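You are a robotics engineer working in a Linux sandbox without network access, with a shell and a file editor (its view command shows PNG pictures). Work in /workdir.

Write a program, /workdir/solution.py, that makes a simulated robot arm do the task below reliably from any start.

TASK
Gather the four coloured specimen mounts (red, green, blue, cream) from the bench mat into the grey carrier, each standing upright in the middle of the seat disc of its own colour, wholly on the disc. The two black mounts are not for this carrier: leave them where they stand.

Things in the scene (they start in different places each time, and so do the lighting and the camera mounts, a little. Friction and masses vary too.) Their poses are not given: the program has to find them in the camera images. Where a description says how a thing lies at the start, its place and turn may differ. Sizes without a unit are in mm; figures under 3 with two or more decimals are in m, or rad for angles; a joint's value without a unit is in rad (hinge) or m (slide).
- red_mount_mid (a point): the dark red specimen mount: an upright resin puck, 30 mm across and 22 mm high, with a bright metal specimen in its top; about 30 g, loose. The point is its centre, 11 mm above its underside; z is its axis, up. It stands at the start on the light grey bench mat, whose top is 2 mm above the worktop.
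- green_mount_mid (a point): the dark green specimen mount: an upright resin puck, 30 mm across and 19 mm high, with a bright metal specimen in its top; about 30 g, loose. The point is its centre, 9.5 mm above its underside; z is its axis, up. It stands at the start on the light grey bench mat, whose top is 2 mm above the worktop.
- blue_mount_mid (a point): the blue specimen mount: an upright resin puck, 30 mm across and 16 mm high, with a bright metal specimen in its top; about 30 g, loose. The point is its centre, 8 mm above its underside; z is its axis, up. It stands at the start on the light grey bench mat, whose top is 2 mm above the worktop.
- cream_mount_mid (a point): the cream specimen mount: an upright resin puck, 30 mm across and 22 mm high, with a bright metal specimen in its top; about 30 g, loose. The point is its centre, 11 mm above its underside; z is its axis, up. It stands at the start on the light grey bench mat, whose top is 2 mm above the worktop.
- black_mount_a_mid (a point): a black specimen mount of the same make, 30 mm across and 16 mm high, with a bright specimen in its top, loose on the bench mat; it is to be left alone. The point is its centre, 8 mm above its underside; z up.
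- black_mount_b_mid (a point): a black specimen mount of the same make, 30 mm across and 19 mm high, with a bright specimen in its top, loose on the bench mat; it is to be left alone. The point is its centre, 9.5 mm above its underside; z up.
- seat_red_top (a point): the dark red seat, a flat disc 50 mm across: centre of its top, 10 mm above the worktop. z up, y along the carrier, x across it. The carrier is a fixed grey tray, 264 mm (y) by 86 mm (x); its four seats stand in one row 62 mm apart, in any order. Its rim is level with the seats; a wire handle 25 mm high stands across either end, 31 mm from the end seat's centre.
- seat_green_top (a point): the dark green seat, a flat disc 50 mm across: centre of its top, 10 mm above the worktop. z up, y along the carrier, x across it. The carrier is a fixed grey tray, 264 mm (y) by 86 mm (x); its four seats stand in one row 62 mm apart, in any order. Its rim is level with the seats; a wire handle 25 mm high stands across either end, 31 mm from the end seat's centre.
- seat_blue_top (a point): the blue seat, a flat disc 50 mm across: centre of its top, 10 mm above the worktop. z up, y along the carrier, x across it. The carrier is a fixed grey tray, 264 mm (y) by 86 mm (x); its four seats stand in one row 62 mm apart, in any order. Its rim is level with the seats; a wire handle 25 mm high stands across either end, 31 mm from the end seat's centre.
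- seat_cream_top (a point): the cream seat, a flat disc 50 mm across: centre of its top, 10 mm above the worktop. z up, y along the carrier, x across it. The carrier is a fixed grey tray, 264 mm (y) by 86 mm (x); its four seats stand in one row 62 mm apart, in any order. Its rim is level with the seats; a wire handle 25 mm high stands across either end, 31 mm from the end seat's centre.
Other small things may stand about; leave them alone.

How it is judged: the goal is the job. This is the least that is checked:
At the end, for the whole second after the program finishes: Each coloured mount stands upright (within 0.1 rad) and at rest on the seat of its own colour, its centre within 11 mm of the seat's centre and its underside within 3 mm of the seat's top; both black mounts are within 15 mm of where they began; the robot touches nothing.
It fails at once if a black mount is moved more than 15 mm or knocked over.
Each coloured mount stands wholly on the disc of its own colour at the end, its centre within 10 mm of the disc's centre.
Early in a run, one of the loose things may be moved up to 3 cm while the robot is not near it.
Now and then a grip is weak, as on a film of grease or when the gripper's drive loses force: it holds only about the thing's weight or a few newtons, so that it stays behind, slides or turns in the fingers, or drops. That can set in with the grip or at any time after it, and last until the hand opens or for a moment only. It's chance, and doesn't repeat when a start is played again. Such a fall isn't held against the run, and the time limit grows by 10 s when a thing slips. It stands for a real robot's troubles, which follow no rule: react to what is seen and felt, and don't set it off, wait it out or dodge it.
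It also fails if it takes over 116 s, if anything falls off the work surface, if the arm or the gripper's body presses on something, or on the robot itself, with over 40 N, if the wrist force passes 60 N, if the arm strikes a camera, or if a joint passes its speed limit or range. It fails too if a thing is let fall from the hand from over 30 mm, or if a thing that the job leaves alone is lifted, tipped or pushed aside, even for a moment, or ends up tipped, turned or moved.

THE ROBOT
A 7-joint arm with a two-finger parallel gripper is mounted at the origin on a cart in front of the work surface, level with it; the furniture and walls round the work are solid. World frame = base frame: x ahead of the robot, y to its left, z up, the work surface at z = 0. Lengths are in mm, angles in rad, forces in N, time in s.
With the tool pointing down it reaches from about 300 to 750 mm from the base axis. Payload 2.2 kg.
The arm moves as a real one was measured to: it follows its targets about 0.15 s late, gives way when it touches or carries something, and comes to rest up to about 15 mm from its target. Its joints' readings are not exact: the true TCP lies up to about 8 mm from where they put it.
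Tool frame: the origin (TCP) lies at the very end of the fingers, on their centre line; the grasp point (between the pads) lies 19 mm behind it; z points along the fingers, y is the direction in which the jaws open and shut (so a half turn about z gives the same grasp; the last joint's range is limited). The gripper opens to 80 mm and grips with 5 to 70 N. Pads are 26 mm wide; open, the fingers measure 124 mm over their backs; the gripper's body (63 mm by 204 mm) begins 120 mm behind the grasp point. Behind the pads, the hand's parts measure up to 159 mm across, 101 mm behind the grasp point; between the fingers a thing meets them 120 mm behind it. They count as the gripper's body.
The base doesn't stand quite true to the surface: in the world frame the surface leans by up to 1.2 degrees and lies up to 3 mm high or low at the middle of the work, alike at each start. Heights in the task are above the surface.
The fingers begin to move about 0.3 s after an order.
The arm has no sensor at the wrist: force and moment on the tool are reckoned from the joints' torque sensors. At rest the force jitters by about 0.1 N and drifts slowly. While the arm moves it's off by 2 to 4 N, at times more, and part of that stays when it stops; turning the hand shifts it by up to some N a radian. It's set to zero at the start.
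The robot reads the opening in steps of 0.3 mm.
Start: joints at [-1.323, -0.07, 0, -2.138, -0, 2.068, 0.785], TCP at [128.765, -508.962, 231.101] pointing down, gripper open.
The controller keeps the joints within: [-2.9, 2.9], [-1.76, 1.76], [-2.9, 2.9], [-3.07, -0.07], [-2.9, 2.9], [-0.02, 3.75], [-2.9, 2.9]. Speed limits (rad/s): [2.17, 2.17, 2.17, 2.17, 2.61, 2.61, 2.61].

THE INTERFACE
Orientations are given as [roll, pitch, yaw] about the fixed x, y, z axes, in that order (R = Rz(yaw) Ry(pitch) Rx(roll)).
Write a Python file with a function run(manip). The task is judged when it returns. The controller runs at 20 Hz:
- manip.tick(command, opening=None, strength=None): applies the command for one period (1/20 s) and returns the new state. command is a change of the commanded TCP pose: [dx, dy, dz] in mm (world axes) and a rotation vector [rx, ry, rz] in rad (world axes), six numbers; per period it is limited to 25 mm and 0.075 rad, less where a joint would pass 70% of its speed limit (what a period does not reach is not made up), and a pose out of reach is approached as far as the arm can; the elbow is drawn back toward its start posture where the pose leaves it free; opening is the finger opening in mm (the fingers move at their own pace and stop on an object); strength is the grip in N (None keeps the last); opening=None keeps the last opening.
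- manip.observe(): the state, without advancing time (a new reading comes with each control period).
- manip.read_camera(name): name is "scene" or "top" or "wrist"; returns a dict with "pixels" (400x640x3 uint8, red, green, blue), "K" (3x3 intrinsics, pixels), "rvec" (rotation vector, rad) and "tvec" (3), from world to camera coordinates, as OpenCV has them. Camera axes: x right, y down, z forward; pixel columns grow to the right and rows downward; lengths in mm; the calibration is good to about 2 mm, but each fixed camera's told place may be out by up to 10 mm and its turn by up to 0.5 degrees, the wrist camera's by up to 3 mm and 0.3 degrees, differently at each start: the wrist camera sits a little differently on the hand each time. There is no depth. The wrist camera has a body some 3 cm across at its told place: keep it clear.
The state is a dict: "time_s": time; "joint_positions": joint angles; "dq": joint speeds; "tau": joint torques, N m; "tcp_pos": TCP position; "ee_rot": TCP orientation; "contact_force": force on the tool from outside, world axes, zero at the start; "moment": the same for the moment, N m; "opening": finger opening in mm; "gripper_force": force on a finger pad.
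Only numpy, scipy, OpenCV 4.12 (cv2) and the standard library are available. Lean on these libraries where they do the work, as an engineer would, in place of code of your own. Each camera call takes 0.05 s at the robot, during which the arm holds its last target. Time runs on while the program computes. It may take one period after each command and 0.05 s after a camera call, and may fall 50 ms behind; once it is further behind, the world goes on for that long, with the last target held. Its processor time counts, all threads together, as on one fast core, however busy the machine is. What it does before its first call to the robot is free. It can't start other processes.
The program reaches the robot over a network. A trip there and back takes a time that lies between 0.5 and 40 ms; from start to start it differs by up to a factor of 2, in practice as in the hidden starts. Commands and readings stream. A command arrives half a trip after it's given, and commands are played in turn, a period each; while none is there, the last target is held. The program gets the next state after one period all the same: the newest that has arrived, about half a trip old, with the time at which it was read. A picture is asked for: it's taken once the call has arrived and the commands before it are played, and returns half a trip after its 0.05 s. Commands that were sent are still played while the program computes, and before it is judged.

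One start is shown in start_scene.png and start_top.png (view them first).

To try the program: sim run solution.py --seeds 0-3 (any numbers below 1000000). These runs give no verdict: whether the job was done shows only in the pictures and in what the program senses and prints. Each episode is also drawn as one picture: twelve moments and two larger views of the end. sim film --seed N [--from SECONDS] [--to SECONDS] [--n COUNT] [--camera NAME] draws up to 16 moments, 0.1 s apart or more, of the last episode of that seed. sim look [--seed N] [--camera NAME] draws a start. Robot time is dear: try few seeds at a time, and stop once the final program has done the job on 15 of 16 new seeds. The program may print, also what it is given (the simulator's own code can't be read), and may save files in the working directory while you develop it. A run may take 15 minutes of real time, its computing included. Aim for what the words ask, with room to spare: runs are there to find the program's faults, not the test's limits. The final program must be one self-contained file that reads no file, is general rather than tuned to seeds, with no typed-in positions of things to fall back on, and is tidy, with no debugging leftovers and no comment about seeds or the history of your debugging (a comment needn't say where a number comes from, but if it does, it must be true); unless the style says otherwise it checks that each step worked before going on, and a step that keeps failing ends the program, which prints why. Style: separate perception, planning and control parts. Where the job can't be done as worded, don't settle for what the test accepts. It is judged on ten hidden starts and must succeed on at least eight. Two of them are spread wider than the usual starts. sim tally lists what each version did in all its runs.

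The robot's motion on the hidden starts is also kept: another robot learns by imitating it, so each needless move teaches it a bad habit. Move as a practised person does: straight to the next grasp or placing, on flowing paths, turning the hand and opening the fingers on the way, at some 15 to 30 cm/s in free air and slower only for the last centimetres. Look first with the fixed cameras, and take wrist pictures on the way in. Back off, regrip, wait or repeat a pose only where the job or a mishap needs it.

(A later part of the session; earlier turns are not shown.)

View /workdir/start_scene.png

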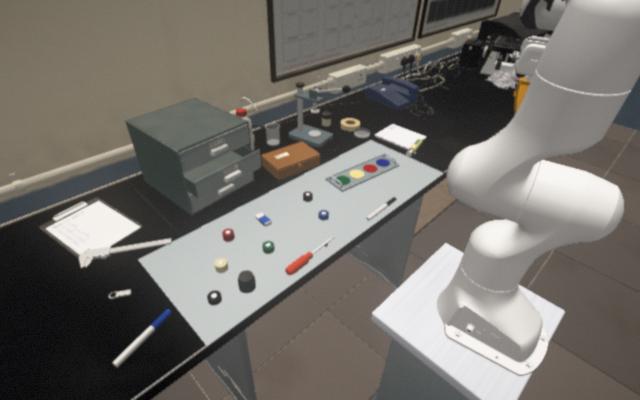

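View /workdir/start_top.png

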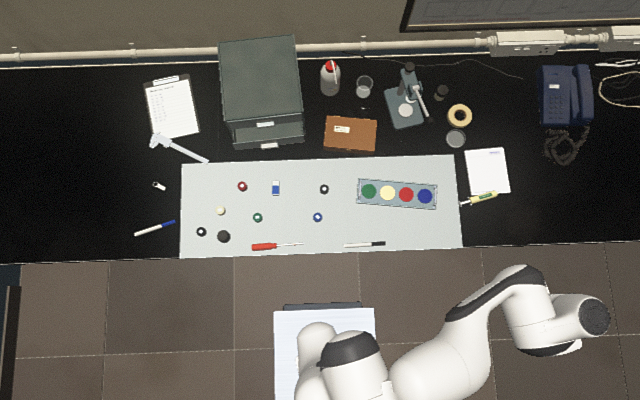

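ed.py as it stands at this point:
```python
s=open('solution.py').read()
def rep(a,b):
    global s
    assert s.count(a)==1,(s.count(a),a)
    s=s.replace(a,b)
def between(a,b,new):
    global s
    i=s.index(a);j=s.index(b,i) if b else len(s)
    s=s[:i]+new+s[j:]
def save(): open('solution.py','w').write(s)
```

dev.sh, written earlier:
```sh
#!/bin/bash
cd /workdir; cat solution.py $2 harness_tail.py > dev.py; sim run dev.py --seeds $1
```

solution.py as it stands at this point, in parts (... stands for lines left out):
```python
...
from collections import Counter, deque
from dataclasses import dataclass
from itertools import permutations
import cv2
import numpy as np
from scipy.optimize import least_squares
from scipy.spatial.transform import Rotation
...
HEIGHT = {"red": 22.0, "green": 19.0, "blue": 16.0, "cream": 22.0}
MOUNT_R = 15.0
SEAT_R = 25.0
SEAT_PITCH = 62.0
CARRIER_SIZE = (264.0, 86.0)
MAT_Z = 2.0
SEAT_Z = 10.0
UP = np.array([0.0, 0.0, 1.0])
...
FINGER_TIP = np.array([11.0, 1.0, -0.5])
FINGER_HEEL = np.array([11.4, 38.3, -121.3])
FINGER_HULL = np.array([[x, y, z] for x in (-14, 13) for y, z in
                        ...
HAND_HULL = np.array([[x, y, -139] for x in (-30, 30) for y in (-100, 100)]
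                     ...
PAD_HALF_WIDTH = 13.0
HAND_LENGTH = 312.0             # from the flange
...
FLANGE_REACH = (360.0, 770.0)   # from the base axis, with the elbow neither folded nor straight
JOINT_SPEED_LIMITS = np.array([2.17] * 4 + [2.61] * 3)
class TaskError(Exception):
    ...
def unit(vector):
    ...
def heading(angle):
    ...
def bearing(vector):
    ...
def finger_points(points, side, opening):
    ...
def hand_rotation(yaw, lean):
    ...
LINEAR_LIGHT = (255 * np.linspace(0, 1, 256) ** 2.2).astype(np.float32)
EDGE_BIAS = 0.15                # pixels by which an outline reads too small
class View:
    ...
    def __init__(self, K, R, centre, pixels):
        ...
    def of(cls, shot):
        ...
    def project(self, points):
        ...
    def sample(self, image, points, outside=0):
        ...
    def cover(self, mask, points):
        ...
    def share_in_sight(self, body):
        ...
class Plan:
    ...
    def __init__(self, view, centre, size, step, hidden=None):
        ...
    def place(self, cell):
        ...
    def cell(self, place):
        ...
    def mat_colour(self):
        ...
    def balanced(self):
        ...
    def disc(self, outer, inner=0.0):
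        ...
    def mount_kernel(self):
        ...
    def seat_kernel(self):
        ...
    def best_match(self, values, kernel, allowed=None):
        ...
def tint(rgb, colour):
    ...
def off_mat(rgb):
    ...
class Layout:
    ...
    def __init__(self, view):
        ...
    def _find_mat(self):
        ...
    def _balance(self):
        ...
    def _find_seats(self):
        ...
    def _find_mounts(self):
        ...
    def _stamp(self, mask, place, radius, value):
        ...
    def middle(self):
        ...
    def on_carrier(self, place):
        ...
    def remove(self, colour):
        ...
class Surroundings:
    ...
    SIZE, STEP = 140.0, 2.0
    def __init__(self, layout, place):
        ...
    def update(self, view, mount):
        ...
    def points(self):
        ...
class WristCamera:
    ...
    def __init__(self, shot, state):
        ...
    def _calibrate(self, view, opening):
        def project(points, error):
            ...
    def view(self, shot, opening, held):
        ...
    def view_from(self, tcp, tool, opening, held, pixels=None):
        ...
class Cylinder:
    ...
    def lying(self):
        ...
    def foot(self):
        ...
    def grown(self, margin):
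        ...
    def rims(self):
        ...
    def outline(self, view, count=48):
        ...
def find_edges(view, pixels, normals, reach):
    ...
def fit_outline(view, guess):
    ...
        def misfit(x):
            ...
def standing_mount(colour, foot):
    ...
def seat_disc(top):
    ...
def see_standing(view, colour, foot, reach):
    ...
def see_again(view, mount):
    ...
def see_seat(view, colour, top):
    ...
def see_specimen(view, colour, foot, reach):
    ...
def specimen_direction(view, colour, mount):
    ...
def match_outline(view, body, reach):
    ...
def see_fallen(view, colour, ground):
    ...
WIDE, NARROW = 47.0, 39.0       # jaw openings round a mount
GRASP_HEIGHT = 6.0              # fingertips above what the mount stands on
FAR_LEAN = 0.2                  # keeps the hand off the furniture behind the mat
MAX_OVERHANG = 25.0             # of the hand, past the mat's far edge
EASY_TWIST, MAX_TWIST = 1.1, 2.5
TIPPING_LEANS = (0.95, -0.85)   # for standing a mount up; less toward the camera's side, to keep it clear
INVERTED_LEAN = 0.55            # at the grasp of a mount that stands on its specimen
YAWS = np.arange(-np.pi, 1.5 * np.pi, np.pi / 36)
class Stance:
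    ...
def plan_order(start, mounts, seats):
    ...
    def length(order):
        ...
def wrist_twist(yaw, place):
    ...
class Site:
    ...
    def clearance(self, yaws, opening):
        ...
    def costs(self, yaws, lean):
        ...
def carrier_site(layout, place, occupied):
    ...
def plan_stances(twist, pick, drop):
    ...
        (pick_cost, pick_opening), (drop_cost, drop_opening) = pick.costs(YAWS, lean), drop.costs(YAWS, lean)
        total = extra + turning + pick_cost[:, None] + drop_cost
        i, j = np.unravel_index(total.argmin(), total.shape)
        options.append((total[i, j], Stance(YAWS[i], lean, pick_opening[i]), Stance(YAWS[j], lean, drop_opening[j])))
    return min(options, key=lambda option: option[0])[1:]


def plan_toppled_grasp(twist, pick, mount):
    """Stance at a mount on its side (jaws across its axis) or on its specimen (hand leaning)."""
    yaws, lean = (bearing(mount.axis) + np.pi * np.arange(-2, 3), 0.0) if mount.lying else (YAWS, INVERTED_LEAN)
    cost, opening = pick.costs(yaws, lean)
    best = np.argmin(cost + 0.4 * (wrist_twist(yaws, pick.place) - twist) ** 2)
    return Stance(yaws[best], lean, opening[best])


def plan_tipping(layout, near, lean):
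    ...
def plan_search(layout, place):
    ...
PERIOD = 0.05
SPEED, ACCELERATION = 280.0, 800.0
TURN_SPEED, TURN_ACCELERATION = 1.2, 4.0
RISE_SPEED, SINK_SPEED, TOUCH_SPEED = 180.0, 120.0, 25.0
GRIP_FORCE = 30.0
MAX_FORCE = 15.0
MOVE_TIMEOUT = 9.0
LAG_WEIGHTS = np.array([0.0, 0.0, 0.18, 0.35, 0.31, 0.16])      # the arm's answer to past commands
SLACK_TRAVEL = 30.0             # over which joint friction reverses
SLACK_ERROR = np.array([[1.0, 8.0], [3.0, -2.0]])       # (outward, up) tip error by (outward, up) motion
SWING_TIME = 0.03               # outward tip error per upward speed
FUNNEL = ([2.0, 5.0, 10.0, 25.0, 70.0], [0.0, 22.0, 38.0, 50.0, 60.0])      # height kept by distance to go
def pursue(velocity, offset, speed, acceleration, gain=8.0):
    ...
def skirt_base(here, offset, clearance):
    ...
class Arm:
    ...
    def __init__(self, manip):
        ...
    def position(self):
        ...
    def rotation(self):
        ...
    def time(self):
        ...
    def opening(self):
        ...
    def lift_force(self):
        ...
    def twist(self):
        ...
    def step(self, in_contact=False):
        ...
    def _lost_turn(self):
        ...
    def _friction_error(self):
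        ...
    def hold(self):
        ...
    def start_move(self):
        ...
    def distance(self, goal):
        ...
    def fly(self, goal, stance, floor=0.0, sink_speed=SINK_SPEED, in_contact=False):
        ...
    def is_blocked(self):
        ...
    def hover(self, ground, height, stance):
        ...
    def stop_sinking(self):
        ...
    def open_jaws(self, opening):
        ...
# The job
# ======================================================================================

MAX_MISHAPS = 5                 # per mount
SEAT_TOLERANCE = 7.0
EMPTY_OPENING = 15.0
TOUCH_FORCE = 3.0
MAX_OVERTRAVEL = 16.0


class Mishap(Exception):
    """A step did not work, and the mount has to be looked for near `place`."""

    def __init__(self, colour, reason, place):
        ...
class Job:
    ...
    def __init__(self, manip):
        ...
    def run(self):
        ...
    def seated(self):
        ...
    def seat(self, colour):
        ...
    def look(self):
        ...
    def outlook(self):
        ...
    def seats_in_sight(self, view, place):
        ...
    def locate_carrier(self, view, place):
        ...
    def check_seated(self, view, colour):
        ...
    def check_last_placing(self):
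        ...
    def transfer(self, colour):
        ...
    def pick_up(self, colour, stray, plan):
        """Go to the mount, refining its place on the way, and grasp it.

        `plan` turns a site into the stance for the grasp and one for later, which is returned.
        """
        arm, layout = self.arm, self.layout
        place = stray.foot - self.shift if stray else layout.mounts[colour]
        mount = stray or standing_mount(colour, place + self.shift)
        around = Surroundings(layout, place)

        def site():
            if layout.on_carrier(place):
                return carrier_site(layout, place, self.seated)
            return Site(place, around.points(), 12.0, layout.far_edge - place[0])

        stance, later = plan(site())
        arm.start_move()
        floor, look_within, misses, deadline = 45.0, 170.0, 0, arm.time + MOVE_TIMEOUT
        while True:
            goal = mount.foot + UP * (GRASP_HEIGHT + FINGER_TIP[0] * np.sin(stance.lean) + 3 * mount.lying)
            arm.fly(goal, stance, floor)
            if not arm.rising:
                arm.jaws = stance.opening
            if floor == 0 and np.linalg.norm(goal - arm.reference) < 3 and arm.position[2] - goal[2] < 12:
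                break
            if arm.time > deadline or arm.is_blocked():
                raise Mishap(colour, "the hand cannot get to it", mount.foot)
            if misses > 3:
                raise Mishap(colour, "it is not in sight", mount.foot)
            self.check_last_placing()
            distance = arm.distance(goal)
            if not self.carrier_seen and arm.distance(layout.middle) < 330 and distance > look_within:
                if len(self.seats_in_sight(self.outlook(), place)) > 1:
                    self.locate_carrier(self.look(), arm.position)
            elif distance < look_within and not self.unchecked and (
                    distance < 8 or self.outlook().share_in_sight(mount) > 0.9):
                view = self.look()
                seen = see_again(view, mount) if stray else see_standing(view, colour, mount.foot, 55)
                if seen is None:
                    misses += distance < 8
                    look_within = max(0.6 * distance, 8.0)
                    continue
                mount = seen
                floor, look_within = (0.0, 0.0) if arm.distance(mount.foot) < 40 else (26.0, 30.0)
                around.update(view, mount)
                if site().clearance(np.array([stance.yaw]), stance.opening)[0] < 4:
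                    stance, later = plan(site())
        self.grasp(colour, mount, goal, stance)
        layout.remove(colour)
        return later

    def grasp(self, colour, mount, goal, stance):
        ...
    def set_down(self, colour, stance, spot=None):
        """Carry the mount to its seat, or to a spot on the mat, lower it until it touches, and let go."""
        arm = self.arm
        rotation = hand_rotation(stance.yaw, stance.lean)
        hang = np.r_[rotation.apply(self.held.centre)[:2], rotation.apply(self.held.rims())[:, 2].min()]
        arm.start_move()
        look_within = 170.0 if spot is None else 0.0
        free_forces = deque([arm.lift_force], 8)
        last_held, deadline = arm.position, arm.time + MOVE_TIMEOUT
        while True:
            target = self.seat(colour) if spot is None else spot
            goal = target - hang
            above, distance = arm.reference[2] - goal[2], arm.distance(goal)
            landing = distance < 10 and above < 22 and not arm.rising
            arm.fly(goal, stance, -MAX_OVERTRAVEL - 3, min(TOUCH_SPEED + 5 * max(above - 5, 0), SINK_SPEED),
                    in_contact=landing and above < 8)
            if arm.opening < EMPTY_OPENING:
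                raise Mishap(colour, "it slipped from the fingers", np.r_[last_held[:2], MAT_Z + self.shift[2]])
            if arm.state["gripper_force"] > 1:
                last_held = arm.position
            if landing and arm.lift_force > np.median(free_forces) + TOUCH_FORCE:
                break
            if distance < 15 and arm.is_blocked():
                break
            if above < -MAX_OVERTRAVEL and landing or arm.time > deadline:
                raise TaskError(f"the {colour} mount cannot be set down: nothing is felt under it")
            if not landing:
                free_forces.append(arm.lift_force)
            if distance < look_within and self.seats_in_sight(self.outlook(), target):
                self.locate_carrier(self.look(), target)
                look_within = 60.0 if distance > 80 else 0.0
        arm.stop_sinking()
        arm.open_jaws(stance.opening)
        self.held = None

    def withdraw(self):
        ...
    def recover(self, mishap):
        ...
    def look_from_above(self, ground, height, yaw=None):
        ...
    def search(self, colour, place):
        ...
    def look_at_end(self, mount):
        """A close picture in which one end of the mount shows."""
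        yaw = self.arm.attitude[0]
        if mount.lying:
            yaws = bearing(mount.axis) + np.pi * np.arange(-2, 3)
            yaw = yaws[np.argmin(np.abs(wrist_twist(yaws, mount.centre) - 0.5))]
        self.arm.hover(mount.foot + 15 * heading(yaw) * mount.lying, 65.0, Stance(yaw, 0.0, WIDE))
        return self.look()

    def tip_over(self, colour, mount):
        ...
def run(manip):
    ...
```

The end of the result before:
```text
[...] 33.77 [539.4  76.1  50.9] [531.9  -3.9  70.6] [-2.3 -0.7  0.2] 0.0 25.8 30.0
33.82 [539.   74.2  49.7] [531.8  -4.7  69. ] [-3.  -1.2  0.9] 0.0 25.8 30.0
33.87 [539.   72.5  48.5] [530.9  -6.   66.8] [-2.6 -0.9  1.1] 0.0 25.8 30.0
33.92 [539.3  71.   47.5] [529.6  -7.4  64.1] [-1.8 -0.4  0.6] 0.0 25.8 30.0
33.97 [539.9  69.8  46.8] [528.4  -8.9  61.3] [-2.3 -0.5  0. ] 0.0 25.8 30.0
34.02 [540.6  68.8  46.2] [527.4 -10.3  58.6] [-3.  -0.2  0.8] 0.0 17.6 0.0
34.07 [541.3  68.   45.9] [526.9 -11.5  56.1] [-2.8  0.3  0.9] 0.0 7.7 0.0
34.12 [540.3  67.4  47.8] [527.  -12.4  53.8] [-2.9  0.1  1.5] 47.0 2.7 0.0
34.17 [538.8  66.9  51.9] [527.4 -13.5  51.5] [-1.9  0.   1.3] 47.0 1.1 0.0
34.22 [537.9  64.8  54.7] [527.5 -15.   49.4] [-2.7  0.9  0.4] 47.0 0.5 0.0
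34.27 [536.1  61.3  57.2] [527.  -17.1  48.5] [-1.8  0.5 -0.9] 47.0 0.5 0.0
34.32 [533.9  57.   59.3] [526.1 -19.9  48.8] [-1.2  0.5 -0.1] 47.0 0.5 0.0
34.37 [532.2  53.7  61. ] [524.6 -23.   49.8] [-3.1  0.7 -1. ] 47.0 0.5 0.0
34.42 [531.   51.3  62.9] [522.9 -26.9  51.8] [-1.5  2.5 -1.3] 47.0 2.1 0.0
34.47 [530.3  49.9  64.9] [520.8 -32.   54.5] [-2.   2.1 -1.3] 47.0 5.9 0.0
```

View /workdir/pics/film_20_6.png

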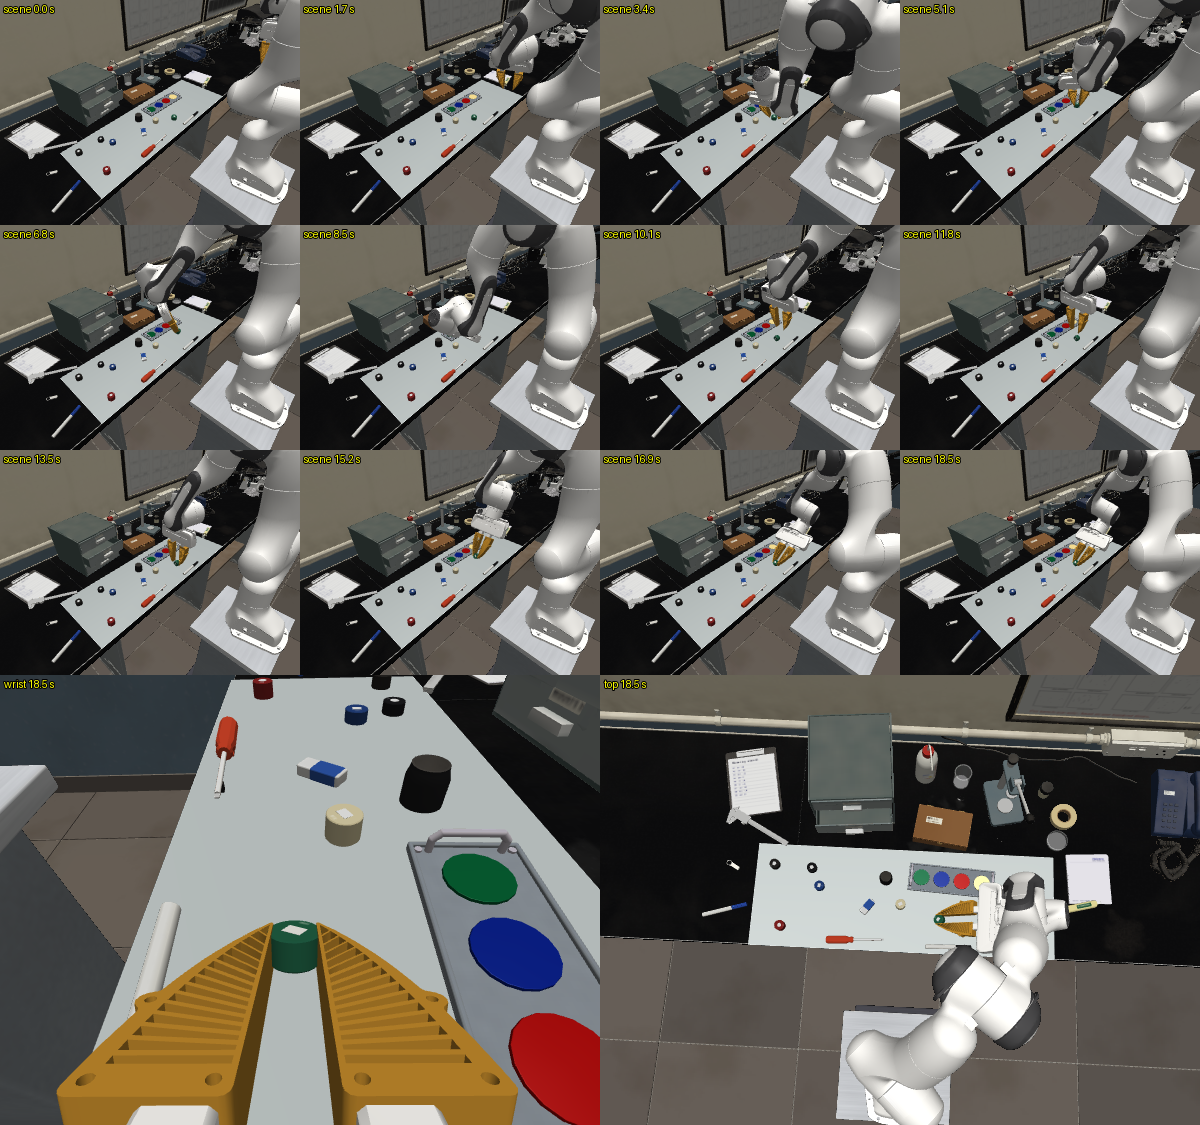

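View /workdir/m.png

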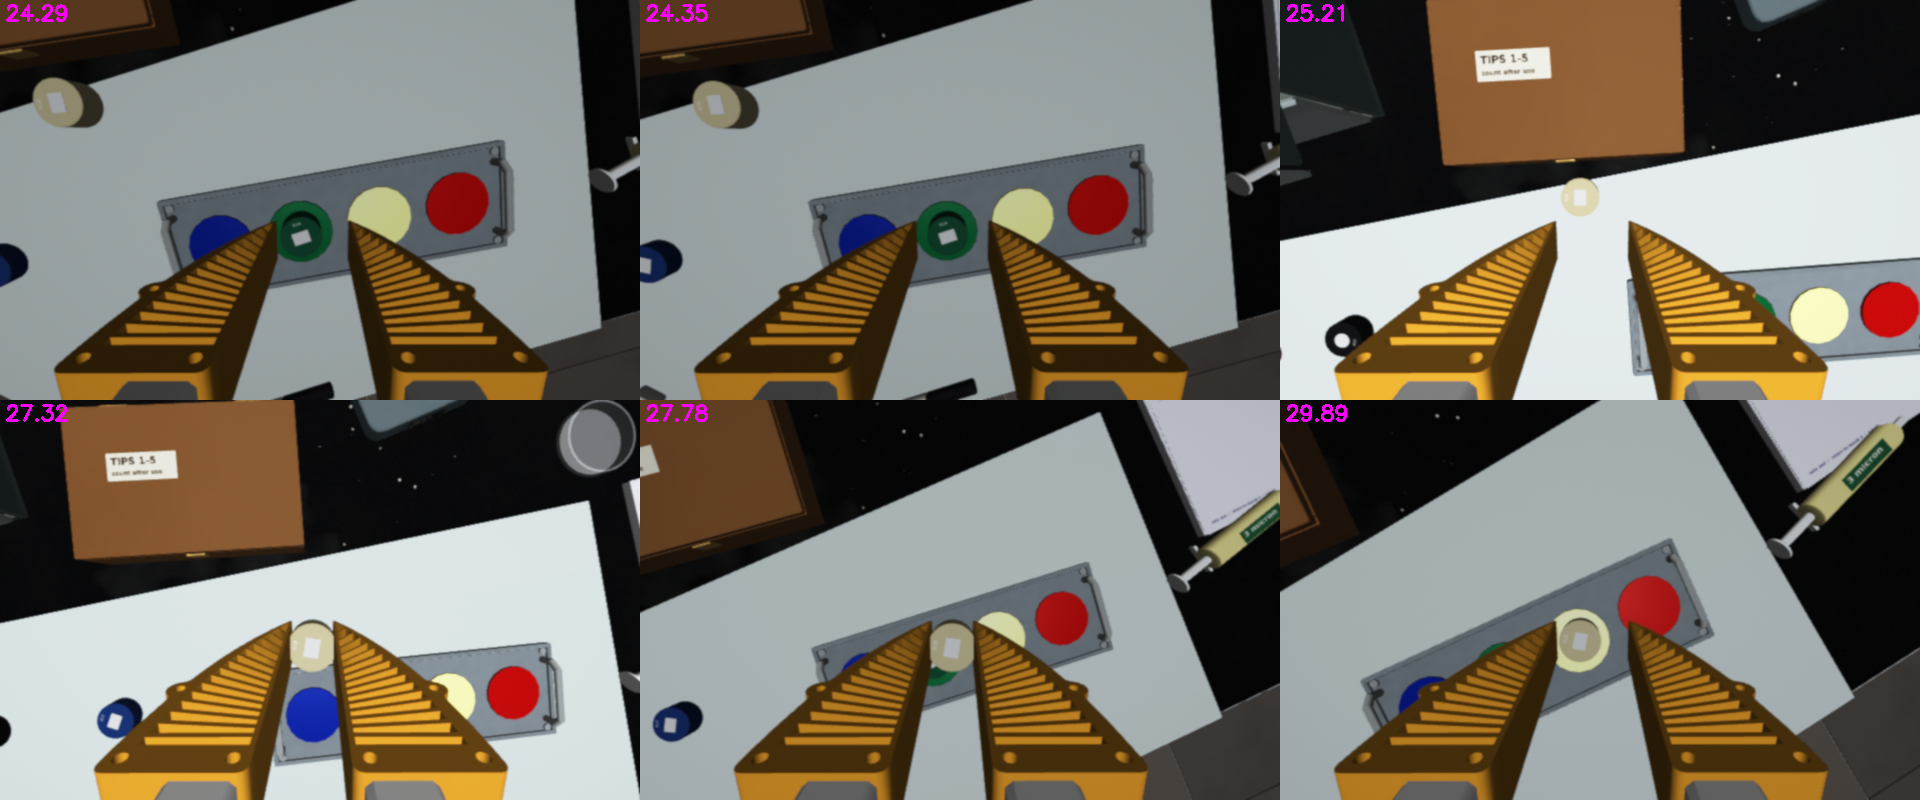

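```bash
cd /workdir; python3 - <<'E'
from ed import *
between('''            if landing and arm.lift_force >''','''            if not landing:''','''            touching = arm.lift_force > np.median(free_forces) + TOUCH_FORCE
            if (landing and (touching or above < -MAX_OVERTRAVEL)) or (distance < 15 and arm.is_blocked()):
                break
            if arm.time > deadline:
                raise TaskError(f"the hand cannot get to where the {colour} mount belongs")
''')
rep("MAX_OVERTRAVEL = 16.0","MAX_OVERTRAVEL = 14.0")
rep('''    yaws, lean = (bearing(mount.axis) + np.pi * np.arange(-2, 3), 0.0) if mount.lying else (YAWS, INVERTED_LEAN)
''','''    if mount.lying:
        yaws, lean = bearing(mount.axis) + np.pi * np.arange(-2, 3), 0.0
    else:       # leaning toward the base would bring the wrist's axes into line
        yaws, lean = YAWS[np.cos(YAWS - bearing(pick.place)) < 0.35], INVERTED_LEAN
''')
rep("> 330)]","> 260)]")
rep('''            goal = mount.foot + UP * (GRASP_HEIGHT + FINGER_TIP[0] * np.sin(stance.lean) + 3 * mount.lying)
''','''            goal = grasp_point(mount, stance)
''')
rep('''def plan_toppled_grasp(''','''def grasp_point(mount, stance):
    """Where the tool point goes; a leaning hand grips with the low corner of its fingertips."""
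    height = GRASP_HEIGHT + (3.0 if mount.lying else 0.0)
    return mount.foot + height * UP + np.sin(stance.lean) * (8 * UP + 12 * heading(stance.yaw))


def plan_toppled_grasp(''')
save()
E
./dev.sh 10-15 trace.py | sed 's/np.float64//g; s/array//g' | grep -v drawn
```

```text
seed 10: ran (30.62 s, 0.13 s of it while the program computed)
  peaks (forces smoothed over 0.04 s; joint_speed as a share of its limit): {'wrist_N': 8.9, 'joint_speed': 0.3}
  printed:
        plan_stances 0.20 (0.17 0.0 47) (-0.79 0.0 47) clear 34 50
        shift 0.95 0 [ -3.78 -15.19   2.1 ]
        see_standing 2.67 ('cream', 166, '[473.05 151.52  -4.87] ax s0.96')
        see_standing 3.33 ('cream', 24, '[473.08 149.51  -1.47] ax s0.90')
        grasp 4.44 [-2.2  -0.   -5.92] [ 2.28 -0.86 -0.97]
        shift 6.14 141 [ 3.85 -9.79 -0.64]
        shift 6.60 40 [  3.58 -10.1   -1.64]
        touch 7.81 [ 0.49  0.4  -1.77] ref -6.2 F 9.6
        plan_stances 8.21 (-0.26 0.0 47) (-0.70 0.0 47) clear 33 14
        see_specimen 8.66 ('cream', ([1.36, 0.43, 0.  ]))
        see_standing 10.02 ('red', 14, '[439.8  -12.43   2.99] ax s0.83')
        grasp 11.18 [-1.26  0.   -5.6 ] [ 1.15 -0.08 -0.62]
        shift 12.07 146 [  3.44 -11.55  -2.8 ]
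        shift 12.53 44 [  2.87 -10.84  -4.25]
        touch 13.35 [-1.91 -0.05  5.76] ref -3.3 F 15.7
        plan_stances 13.75 (-0.52 0.0 47) (-1.57 0.0 47) clear 40 11
        see_specimen 14.20 ('red', ([-1.15,  1.97,  0.  ]))
        see_standing 15.62 ('blue', 16, '[483.3   62.58   3.87] ax s0.79')
        grasp 16.83 [-2.29  0.   -2.56] [ 2.63  0.12 -0.62]
        shift 17.73 149 [ 4.28 -8.5   1.78]
        shift 18.25 38 [ 4.41 -9.83 -1.22]
        touch 19.11 [ 0.01 -0.52  2.99] ref -1.8 F 11.4
        plan_stances 19.56 (-0.35 0.0 47) (-1.66 0.0 47) clear 50 14
        see_specimen 20.01 ('blue', ([1.59, 2.54, 0.  ]))
        see_standing 22.12 ('green', 16, '[517.03 320.21   6.16] ax s0.79')
        grasp 23.27 [-1.93 -0.   -1.66] [ 1.59 -1.19  1.83]
        shift 25.77 151 [  4.41 -10.14  -2.58]
        shift 26.28 38 [  4.52 -10.61   1.07]
        touch 27.34 [1.74 1.89 1.2 ] ref -6.0 F 3.4
        see_specimen 28.49 ('green', ([2.26, 1.61, 0.  ]))
    log 34793
seed 11: ran (28.55 s, 0.07 s of it while the program computed)
  peaks (forces smoothed over 0.04 s; joint_speed as a share of its limit): {'wrist_N': 6.36, 'joint_speed': 0.35}
  printed:
        plan_stances 0.18 (-0.61 0.0 47) (-1.66 0.0 47) clear 24 13
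        shift 1.18 0 [ -0.62 -11.35  10.87]
        see_standing 2.15 ('cream', 162, '[454.12  11.09  -4.02] ax s0.90')
        see_standing 2.86 ('cream', 22, '[454.13   9.85  -2.19] ax s0.67')
        grasp 3.97 [-1.92  0.   -5.61] [ 1.58 -0.9  -0.65]
        shift 4.67 141 [ -0.62 -11.35  10.87]
        shift 5.12 45 [16.77 -7.    2.44]
        touch 6.53 [-0.41 -0.33 -3.99] ref -5.8 F 11.9
        plan_stances 6.93 (-0.87 0.0 47) (-1.22 0.0 47) clear 35 50
        see_specimen 7.38 ('cream', ([1.08, 0.82, 0.  ]))
        see_standing 7.65 ('green', 150, '[526.35  40.57   1.5 ] ax s1.00')
        see_standing 8.27 ('green', 23, '[526.9   39.11   3.64] ax s1.00')
        grasp 9.53 [-1.33  0.   -2.25] [ 1.65 -0.31  1.21]
        shift 10.63 143 [16.77 -7.    2.44]
        shift 11.09 44 [14.13 -6.88  3.48]
        touch 12.30 [ 0.38  0.51 -1.71] ref -5.7 F 3.9
        plan_stances 12.75 (-0.70 0.0 47) (-0.79 0.0 47) clear 12 14
        see_specimen 13.20 ('green', ([1.12, 0.93, 0.  ]))
        see_standing 13.36 ('red', 153, '[ 486.17 -116.64   -0.34] ax s1.00')
        see_standing 13.97 ('red', 24, '[ 486.76 -119.05    3.21] ax s1.00')
        grasp 15.18 [-0.67  0.   -4.26] [0.97 0.24 0.73]
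        shift 15.23 99 [16.47 -4.23 -0.65]
        shift 16.10 41 [15.98 -6.65  2.8 ]
        touch 17.17 [-0.25  0.45 -0.14] ref -5.1 F 3.1
        plan_stances 17.57 (-0.17 0.2 47) (-1.66 0.2 47) clear 49 13
        see_specimen 18.02 ('red', ([ 0., -0.,  0.]))
        see_standing 19.48 ('blue', 164, '[609.95 319.08   7.22] ax s0.88')
        see_standing 20.28 ('blue', 12, '[610.39 319.19   8.88] ax s0.90')
        grasp 21.34 [-4.78 -0.    0.71] [ 2.   -1.37  1.99]
        shift 23.69 143 [15.98 -6.65  2.8 ]
        shift 24.20 37 [14.12 -6.2   3.41]
        touch 25.32 [2.05 1.23 0.2 ] ref -6.3 F 4.9
        see_specimen 26.47 ('blue', ([2.15, 1.26, 0.  ]))
    log 66233
seed 12: ran (27.1 s, 0.07 s of it while the program computed)
  peaks (forces smoothed over 0.04 s; joint_speed as a share of its limit): {'wrist_N': 8.48, 'joint_speed': 0.32}
  printed:
        plan_stances 0.17 (-0.17 0.0 47) (-1.57 0.0 47) clear 36 12
        shift 1.38 0 [ -8.33 -19.07   9.11]
        see_standing 2.73 ('red', 162, '[432.   185.77   0.72] ax s1.00')
        see_standing 3.34 ('red', 26, '[432.79 186.52   4.16] ax s0.88')
        grasp 4.51 [-2.28  0.   -6.27] [ 2.17 -0.11 -1.31]
        shift 5.66 145 [  3.99 -12.12  -1.6 ]
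        shift 6.12 45 [  3.92 -10.97  -1.35]
        touch 6.92 [-2.84  1.48  6.06] ref -3.5 F 15.0
        plan_stances 7.33 (-0.87 0.0 47) (-0.96 0.0 47) clear 50 19
        see_specimen 7.78 ('red', ([-0.2 ,  1.11,  0.  ]))
        see_standing 8.49 ('cream', 24, '[456.1   -6.49   0.69] ax s0.75')
        grasp 9.75 [-0.91  0.   -4.18] [ 1.01 -0.23  0.79]
        shift 10.35 160 [  4.21 -10.99  -1.14]
        shift 10.91 40 [  2.96 -11.09  -1.74]
        touch 11.77 [-1.88 -0.    2.51] ref -2.1 F 4.1
        plan_stances 12.17 (-0.26 0.0 47) (-0.96 0.0 47) clear 12 19
        see_specimen 12.62 ('cream', ([-1.55,  1.32,  0.  ]))
        see_standing 14.48 ('blue', 14, '[557.86 276.88   5.77] ax s0.88')
        grasp 15.64 [-1.64 -0.   -0.09] [ 1.37 -1.19  1.89]
        shift 17.39 154 [  2.67 -11.19   0.91]
        shift 17.90 45 [  2.66 -11.3    2.11]
        touch 18.77 [2.42 0.81 0.57] ref 0.4 F 3.9
        plan_stances 19.22 (-0.96 0.0 47) (-1.57 0.0 47) clear 25 12
        see_specimen 19.67 ('blue', ([2.4 , 1.64, 0.  ]))
        see_standing 19.67 ('green', 133, '[ 473.67 -111.32   -0.6 ] ax s1.00')
        see_standing 20.38 ('green', 24, '[ 474.41 -112.97    2.76] ax s1.00')
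        grasp 21.59 [-0.56  0.   -3.02] [0.89 0.02 0.46]
        shift 22.19 162 [  3.38 -11.06  -1.72]
        shift 22.76 39 [  2.66 -11.88   2.31]
        touch 23.87 [ 0.41  0.91 -0.19] ref -5.7 F 5.8
        see_specimen 25.02 ('green', ([0.57, 1.23, 0.  ]))
    log 78211
seed 13: ran (34.28 s, 0.08 s of it while the program computed)
  peaks (forces smoothed over 0.04 s; joint_speed as a share of its limit): {'wrist_N': 9.87, 'joint_speed': 0.33}
  printed:
        plan_stances 0.20 (0.61 0.0 47) (-0.61 0.0 47) clear 46 50
        shift 1.05 0 [-21.35 -17.14   0.86]
        see_standing 3.46 ('blue', 170, '[439.89 386.61   1.66] ax s1.00')
        see_standing 4.02 ('blue', 29, '[440.34 387.88   4.57] ax s1.00')
        grasp 5.33 [-1.88 -0.   -2.41] [ 2.59 -0.5  -0.42]
        shift 7.53 151 [-12.34  -9.8    2.91]
        shift 8.04 40 [-13.9  -11.33  -0.38]
        touch 8.85 [1.35 0.33 2.32] ref -0.5 F 12.2
        plan_stances 9.30 (-0.09 0.0 47) (-1.57 0.0 47) clear 25 13
        see_specimen 9.75 ('blue', ([1.82, 0.57, 0.  ]))
        see_standing 11.41 ('green', 169, '[537.2  357.85   1.6 ] ax s0.96')
        see_standing 12.07 ('green', 27, '[538.1  356.64   6.87] ax s0.88')
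        grasp 13.28 [-1.22 -0.   -1.62] [ 1.1  -1.38  1.87]
        shift 15.13 148 [-11.52  -9.55   2.56]
        shift 15.60 47 [-12.36 -10.82   0.68]
        touch 16.51 [2.29 0.81 1.24] ref -0.6 F 7.2
        plan_stances 16.96 (-0.44 0.0 47) (-1.13 0.0 47) clear 49 25
        see_specimen 17.46 ('green', ([2.39, 1.26, 0.  ]))
        see_standing 19.07 ('red', 13, '[487.8  197.77   5.  ] ax s0.94')
        grasp 20.23 [-2.01  0.   -4.3 ] [2.25 0.24 0.65]
        shift 21.93 153 [-13.52 -10.64   0.54]
        shift 22.44 41 [-15.01 -11.34  -3.76]
        touch 23.25 [0.08 1.16 5.12] ref -2.6 F 20.1
        plan_stances 23.65 (-0.09 0.0 47) (-1.57 0.0 47) clear 50 13
        see_specimen 24.10 ('red', ([1., 3., 0.]))
        see_standing 25.86 ('cream', 157, '[497.72 284.23  -0.43] ax s0.94')
        see_standing 26.47 ('cream', 19, '[498.47 282.99   4.08] ax s0.88')
        grasp 27.58 [-1.58 -0.   -3.49] [ 1.4  -1.37  1.49]
        shift 29.83 153 [-13.7  -11.28  -1.3 ]
        shift 30.35 40 [-14.95 -10.59  -5.07]
        touch 31.11 [-1.33  1.88  5.72] ref -2.8 F 5.0
        see_specimen 32.21 ('cream', ([1.82, 3.94, 0.  ]))
    log 92900
seed 14: ran (30.23 s, 0.07 s of it while the program computed)
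  peaks (forces smoothed over 0.04 s; joint_speed as a share of its limit): {'wrist_N': 10.29, 'joint_speed': 0.34}
  printed:
        plan_stances 0.19 (0.09 0.0 47) (-1.31 0.0 47) clear 50 13
        shift 0.94 0 [ -7.06 -21.09   2.76]
        see_standing 3.21 ('green', 159, '[537.42 271.9    3.88] ax s1.00')
        see_standing 3.77 ('green', 26, '[538.19 272.69   6.7 ] ax s1.00')
        grasp 5.04 [-1.97 -0.   -3.26] [ 2.06 -1.56  0.24]
        shift 6.79 148 [  3.5  -14.1    2.49]
        shift 7.26 46 [  2.48 -16.05  -0.89]
        touch 8.12 [2.02 0.23 3.16] ref -1.2 F 17.1
        plan_stances 8.57 (-0.52 0.0 47) (-0.96 0.0 47) clear 18 28
        see_specimen 9.07 ('green', ([2.88, 1.  , 0.  ]))
        see_standing 10.24 ('red', 17, '[501.16  43.6    5.18] ax s0.81')
        grasp 11.41 [-2.75  0.   -5.74] [ 3.14  0.17 -0.81]
        shift 12.51 151 [  2.68 -15.2    0.65]
        shift 13.03 39 [  1.   -16.35  -3.84]
        touch 13.84 [-0.2   1.08  5.96] ref -3.3 F 18.9
        plan_stances 14.24 (-0.09 0.0 47) (-0.87 0.0 47) clear 31 25
        see_specimen 14.69 ('red', ([0.14, 3.39, 0.  ]))
        see_standing 15.76 ('cream', 167, '[519.57 148.65  -3.84] ax s0.60')
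        see_standing 16.48 ('cream', 27, '[520.14 144.17   0.44] ax s0.75')
        grasp 17.59 [-2.85 -0.   -5.02] [ 2.71 -0.52 -0.08]
        shift 19.29 149 [  0.21 -17.39  -4.43]
        shift 19.81 38 [  0.13 -15.95  -1.94]
        touch 20.98 [ 1.24  1.03 -0.62] ref -6.6 F 7.0
        plan_stances 21.38 (-0.61 0.0 47) (-1.31 0.0 47) clear 18 13
        see_specimen 21.82 ('cream', ([1.46, 1.15, 0.  ]))
        see_standing 22.98 ('blue', 17, '[461.88 -73.98   2.41] ax s0.79')
        grasp 24.19 [-0.96  0.   -1.72] [ 1.1  -0.03  0.26]
        shift 25.34 149 [  0.54 -16.06  -1.39]
        shift 25.80 48 [  0.33 -16.82   1.62]
        touch 27.01 [0.56 0.77 0.04] ref -7.1 F 3.2
        see_specimen 28.16 ('blue', ([1.08, 1.53, 0.  ]))
    log 77324
seed 15: ran (34.19 s, 0.07 s of it while the program computed)
  peaks (forces smoothed over 0.04 s; joint_speed as a share of its limit): {'wrist_N': 9.45, 'joint_speed': 0.33}
  printed:
        plan_stances 0.18 (-0.00 0.0 47) (-1.66 0.0 47) clear 19 13
        shift 0.88 0 [0. 0. 0.]
        shift 0.99 0 [0. 0. 0.]
        shift 1.10 0 [ -5.62 -11.07  -2.08]
        see_standing 3.31 ('green', 158, '[461.22 276.92  10.52] ax s0.69')
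        see_standing 3.82 ('green', 25, '[461.37 280.03   4.67] ax s0.94')
        grasp 5.08 [-3.34 -0.   -5.16] [ 3.26 -0.22 -1.72]
        shift 6.83 147 [ -5.62 -11.07  -2.08]
        shift 7.33 40 [ -5.62 -11.07  -2.08]
        touch 8.14 [ 1.77 -0.55  4.08] ref -2.2 F 13.0
        plan_stances 8.54 (-0.70 0.2 47) (-1.05 0.2 47) clear 50 20
        see_specimen 8.99 ('green', ([4.3 , 4.04, 0.  ]))
        see_standing 10.25 ('blue', 11, '[597.6    2.4    6.43] ax s0.71')
        grasp 11.46 [-5.71  0.   -1.68] [ 4.03 -0.72 -0.24]
        shift 12.51 146 [ -5.62 -11.07  -2.08]
        shift 13.02 34 [ -1.3  -10.68  -2.73]
        touch 14.18 [ 3.47 -0.73  1.59] ref -8.2 F 4.3
        plan_stances 14.62 (0.09 0.0 47) (-0.96 0.0 47) clear 31 18
        see_specimen 15.07 ('blue', ([3.14, 0.62, 0.  ]))
        see_standing 16.63 ('cream', 157, None)
        see_standing 16.94 ('cream', 89, None)
        see_standing 17.35 ('cream', 22, '[519.98 267.21   6.76] ax s0.73')
        grasp 18.56 [-1.37 -0.   -3.24] [ 1.42 -1.26  1.75]
        shift 20.71 149 [ -1.3  -10.68  -2.73]
        shift 21.22 40 [ -1.97 -11.88  -3.34]
        touch 21.98 [0.11 0.9  5.56] ref -2.6 F 19.2
        plan_stances 22.43 (0.17 0.0 47) (-1.66 0.0 47) clear 50 13
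        see_specimen 22.93 ('cream', ([0.86, 4.33, 0.  ]))
        see_standing 25.03 ('red', 160, '[376.87 362.98  10.89] ax s0.60')
        see_standing 25.64 ('red', 25, '[375.32 368.16   3.05] ax s0.88')
        grasp 26.95 [-2.01 -0.   -4.95] [1.94 0.02 0.01]
        shift 29.70 148 [ -1.97 -11.88  -3.34]
        shift 30.16 45 [ -1.97 -11.88  -3.34]
        touch 30.97 [-1.83  2.34  4.63] ref -2.3 F 12.3
        see_specimen 32.12 ('red', ([1.39, 0.29, 0.  ]))
    log 56846
6 run
```

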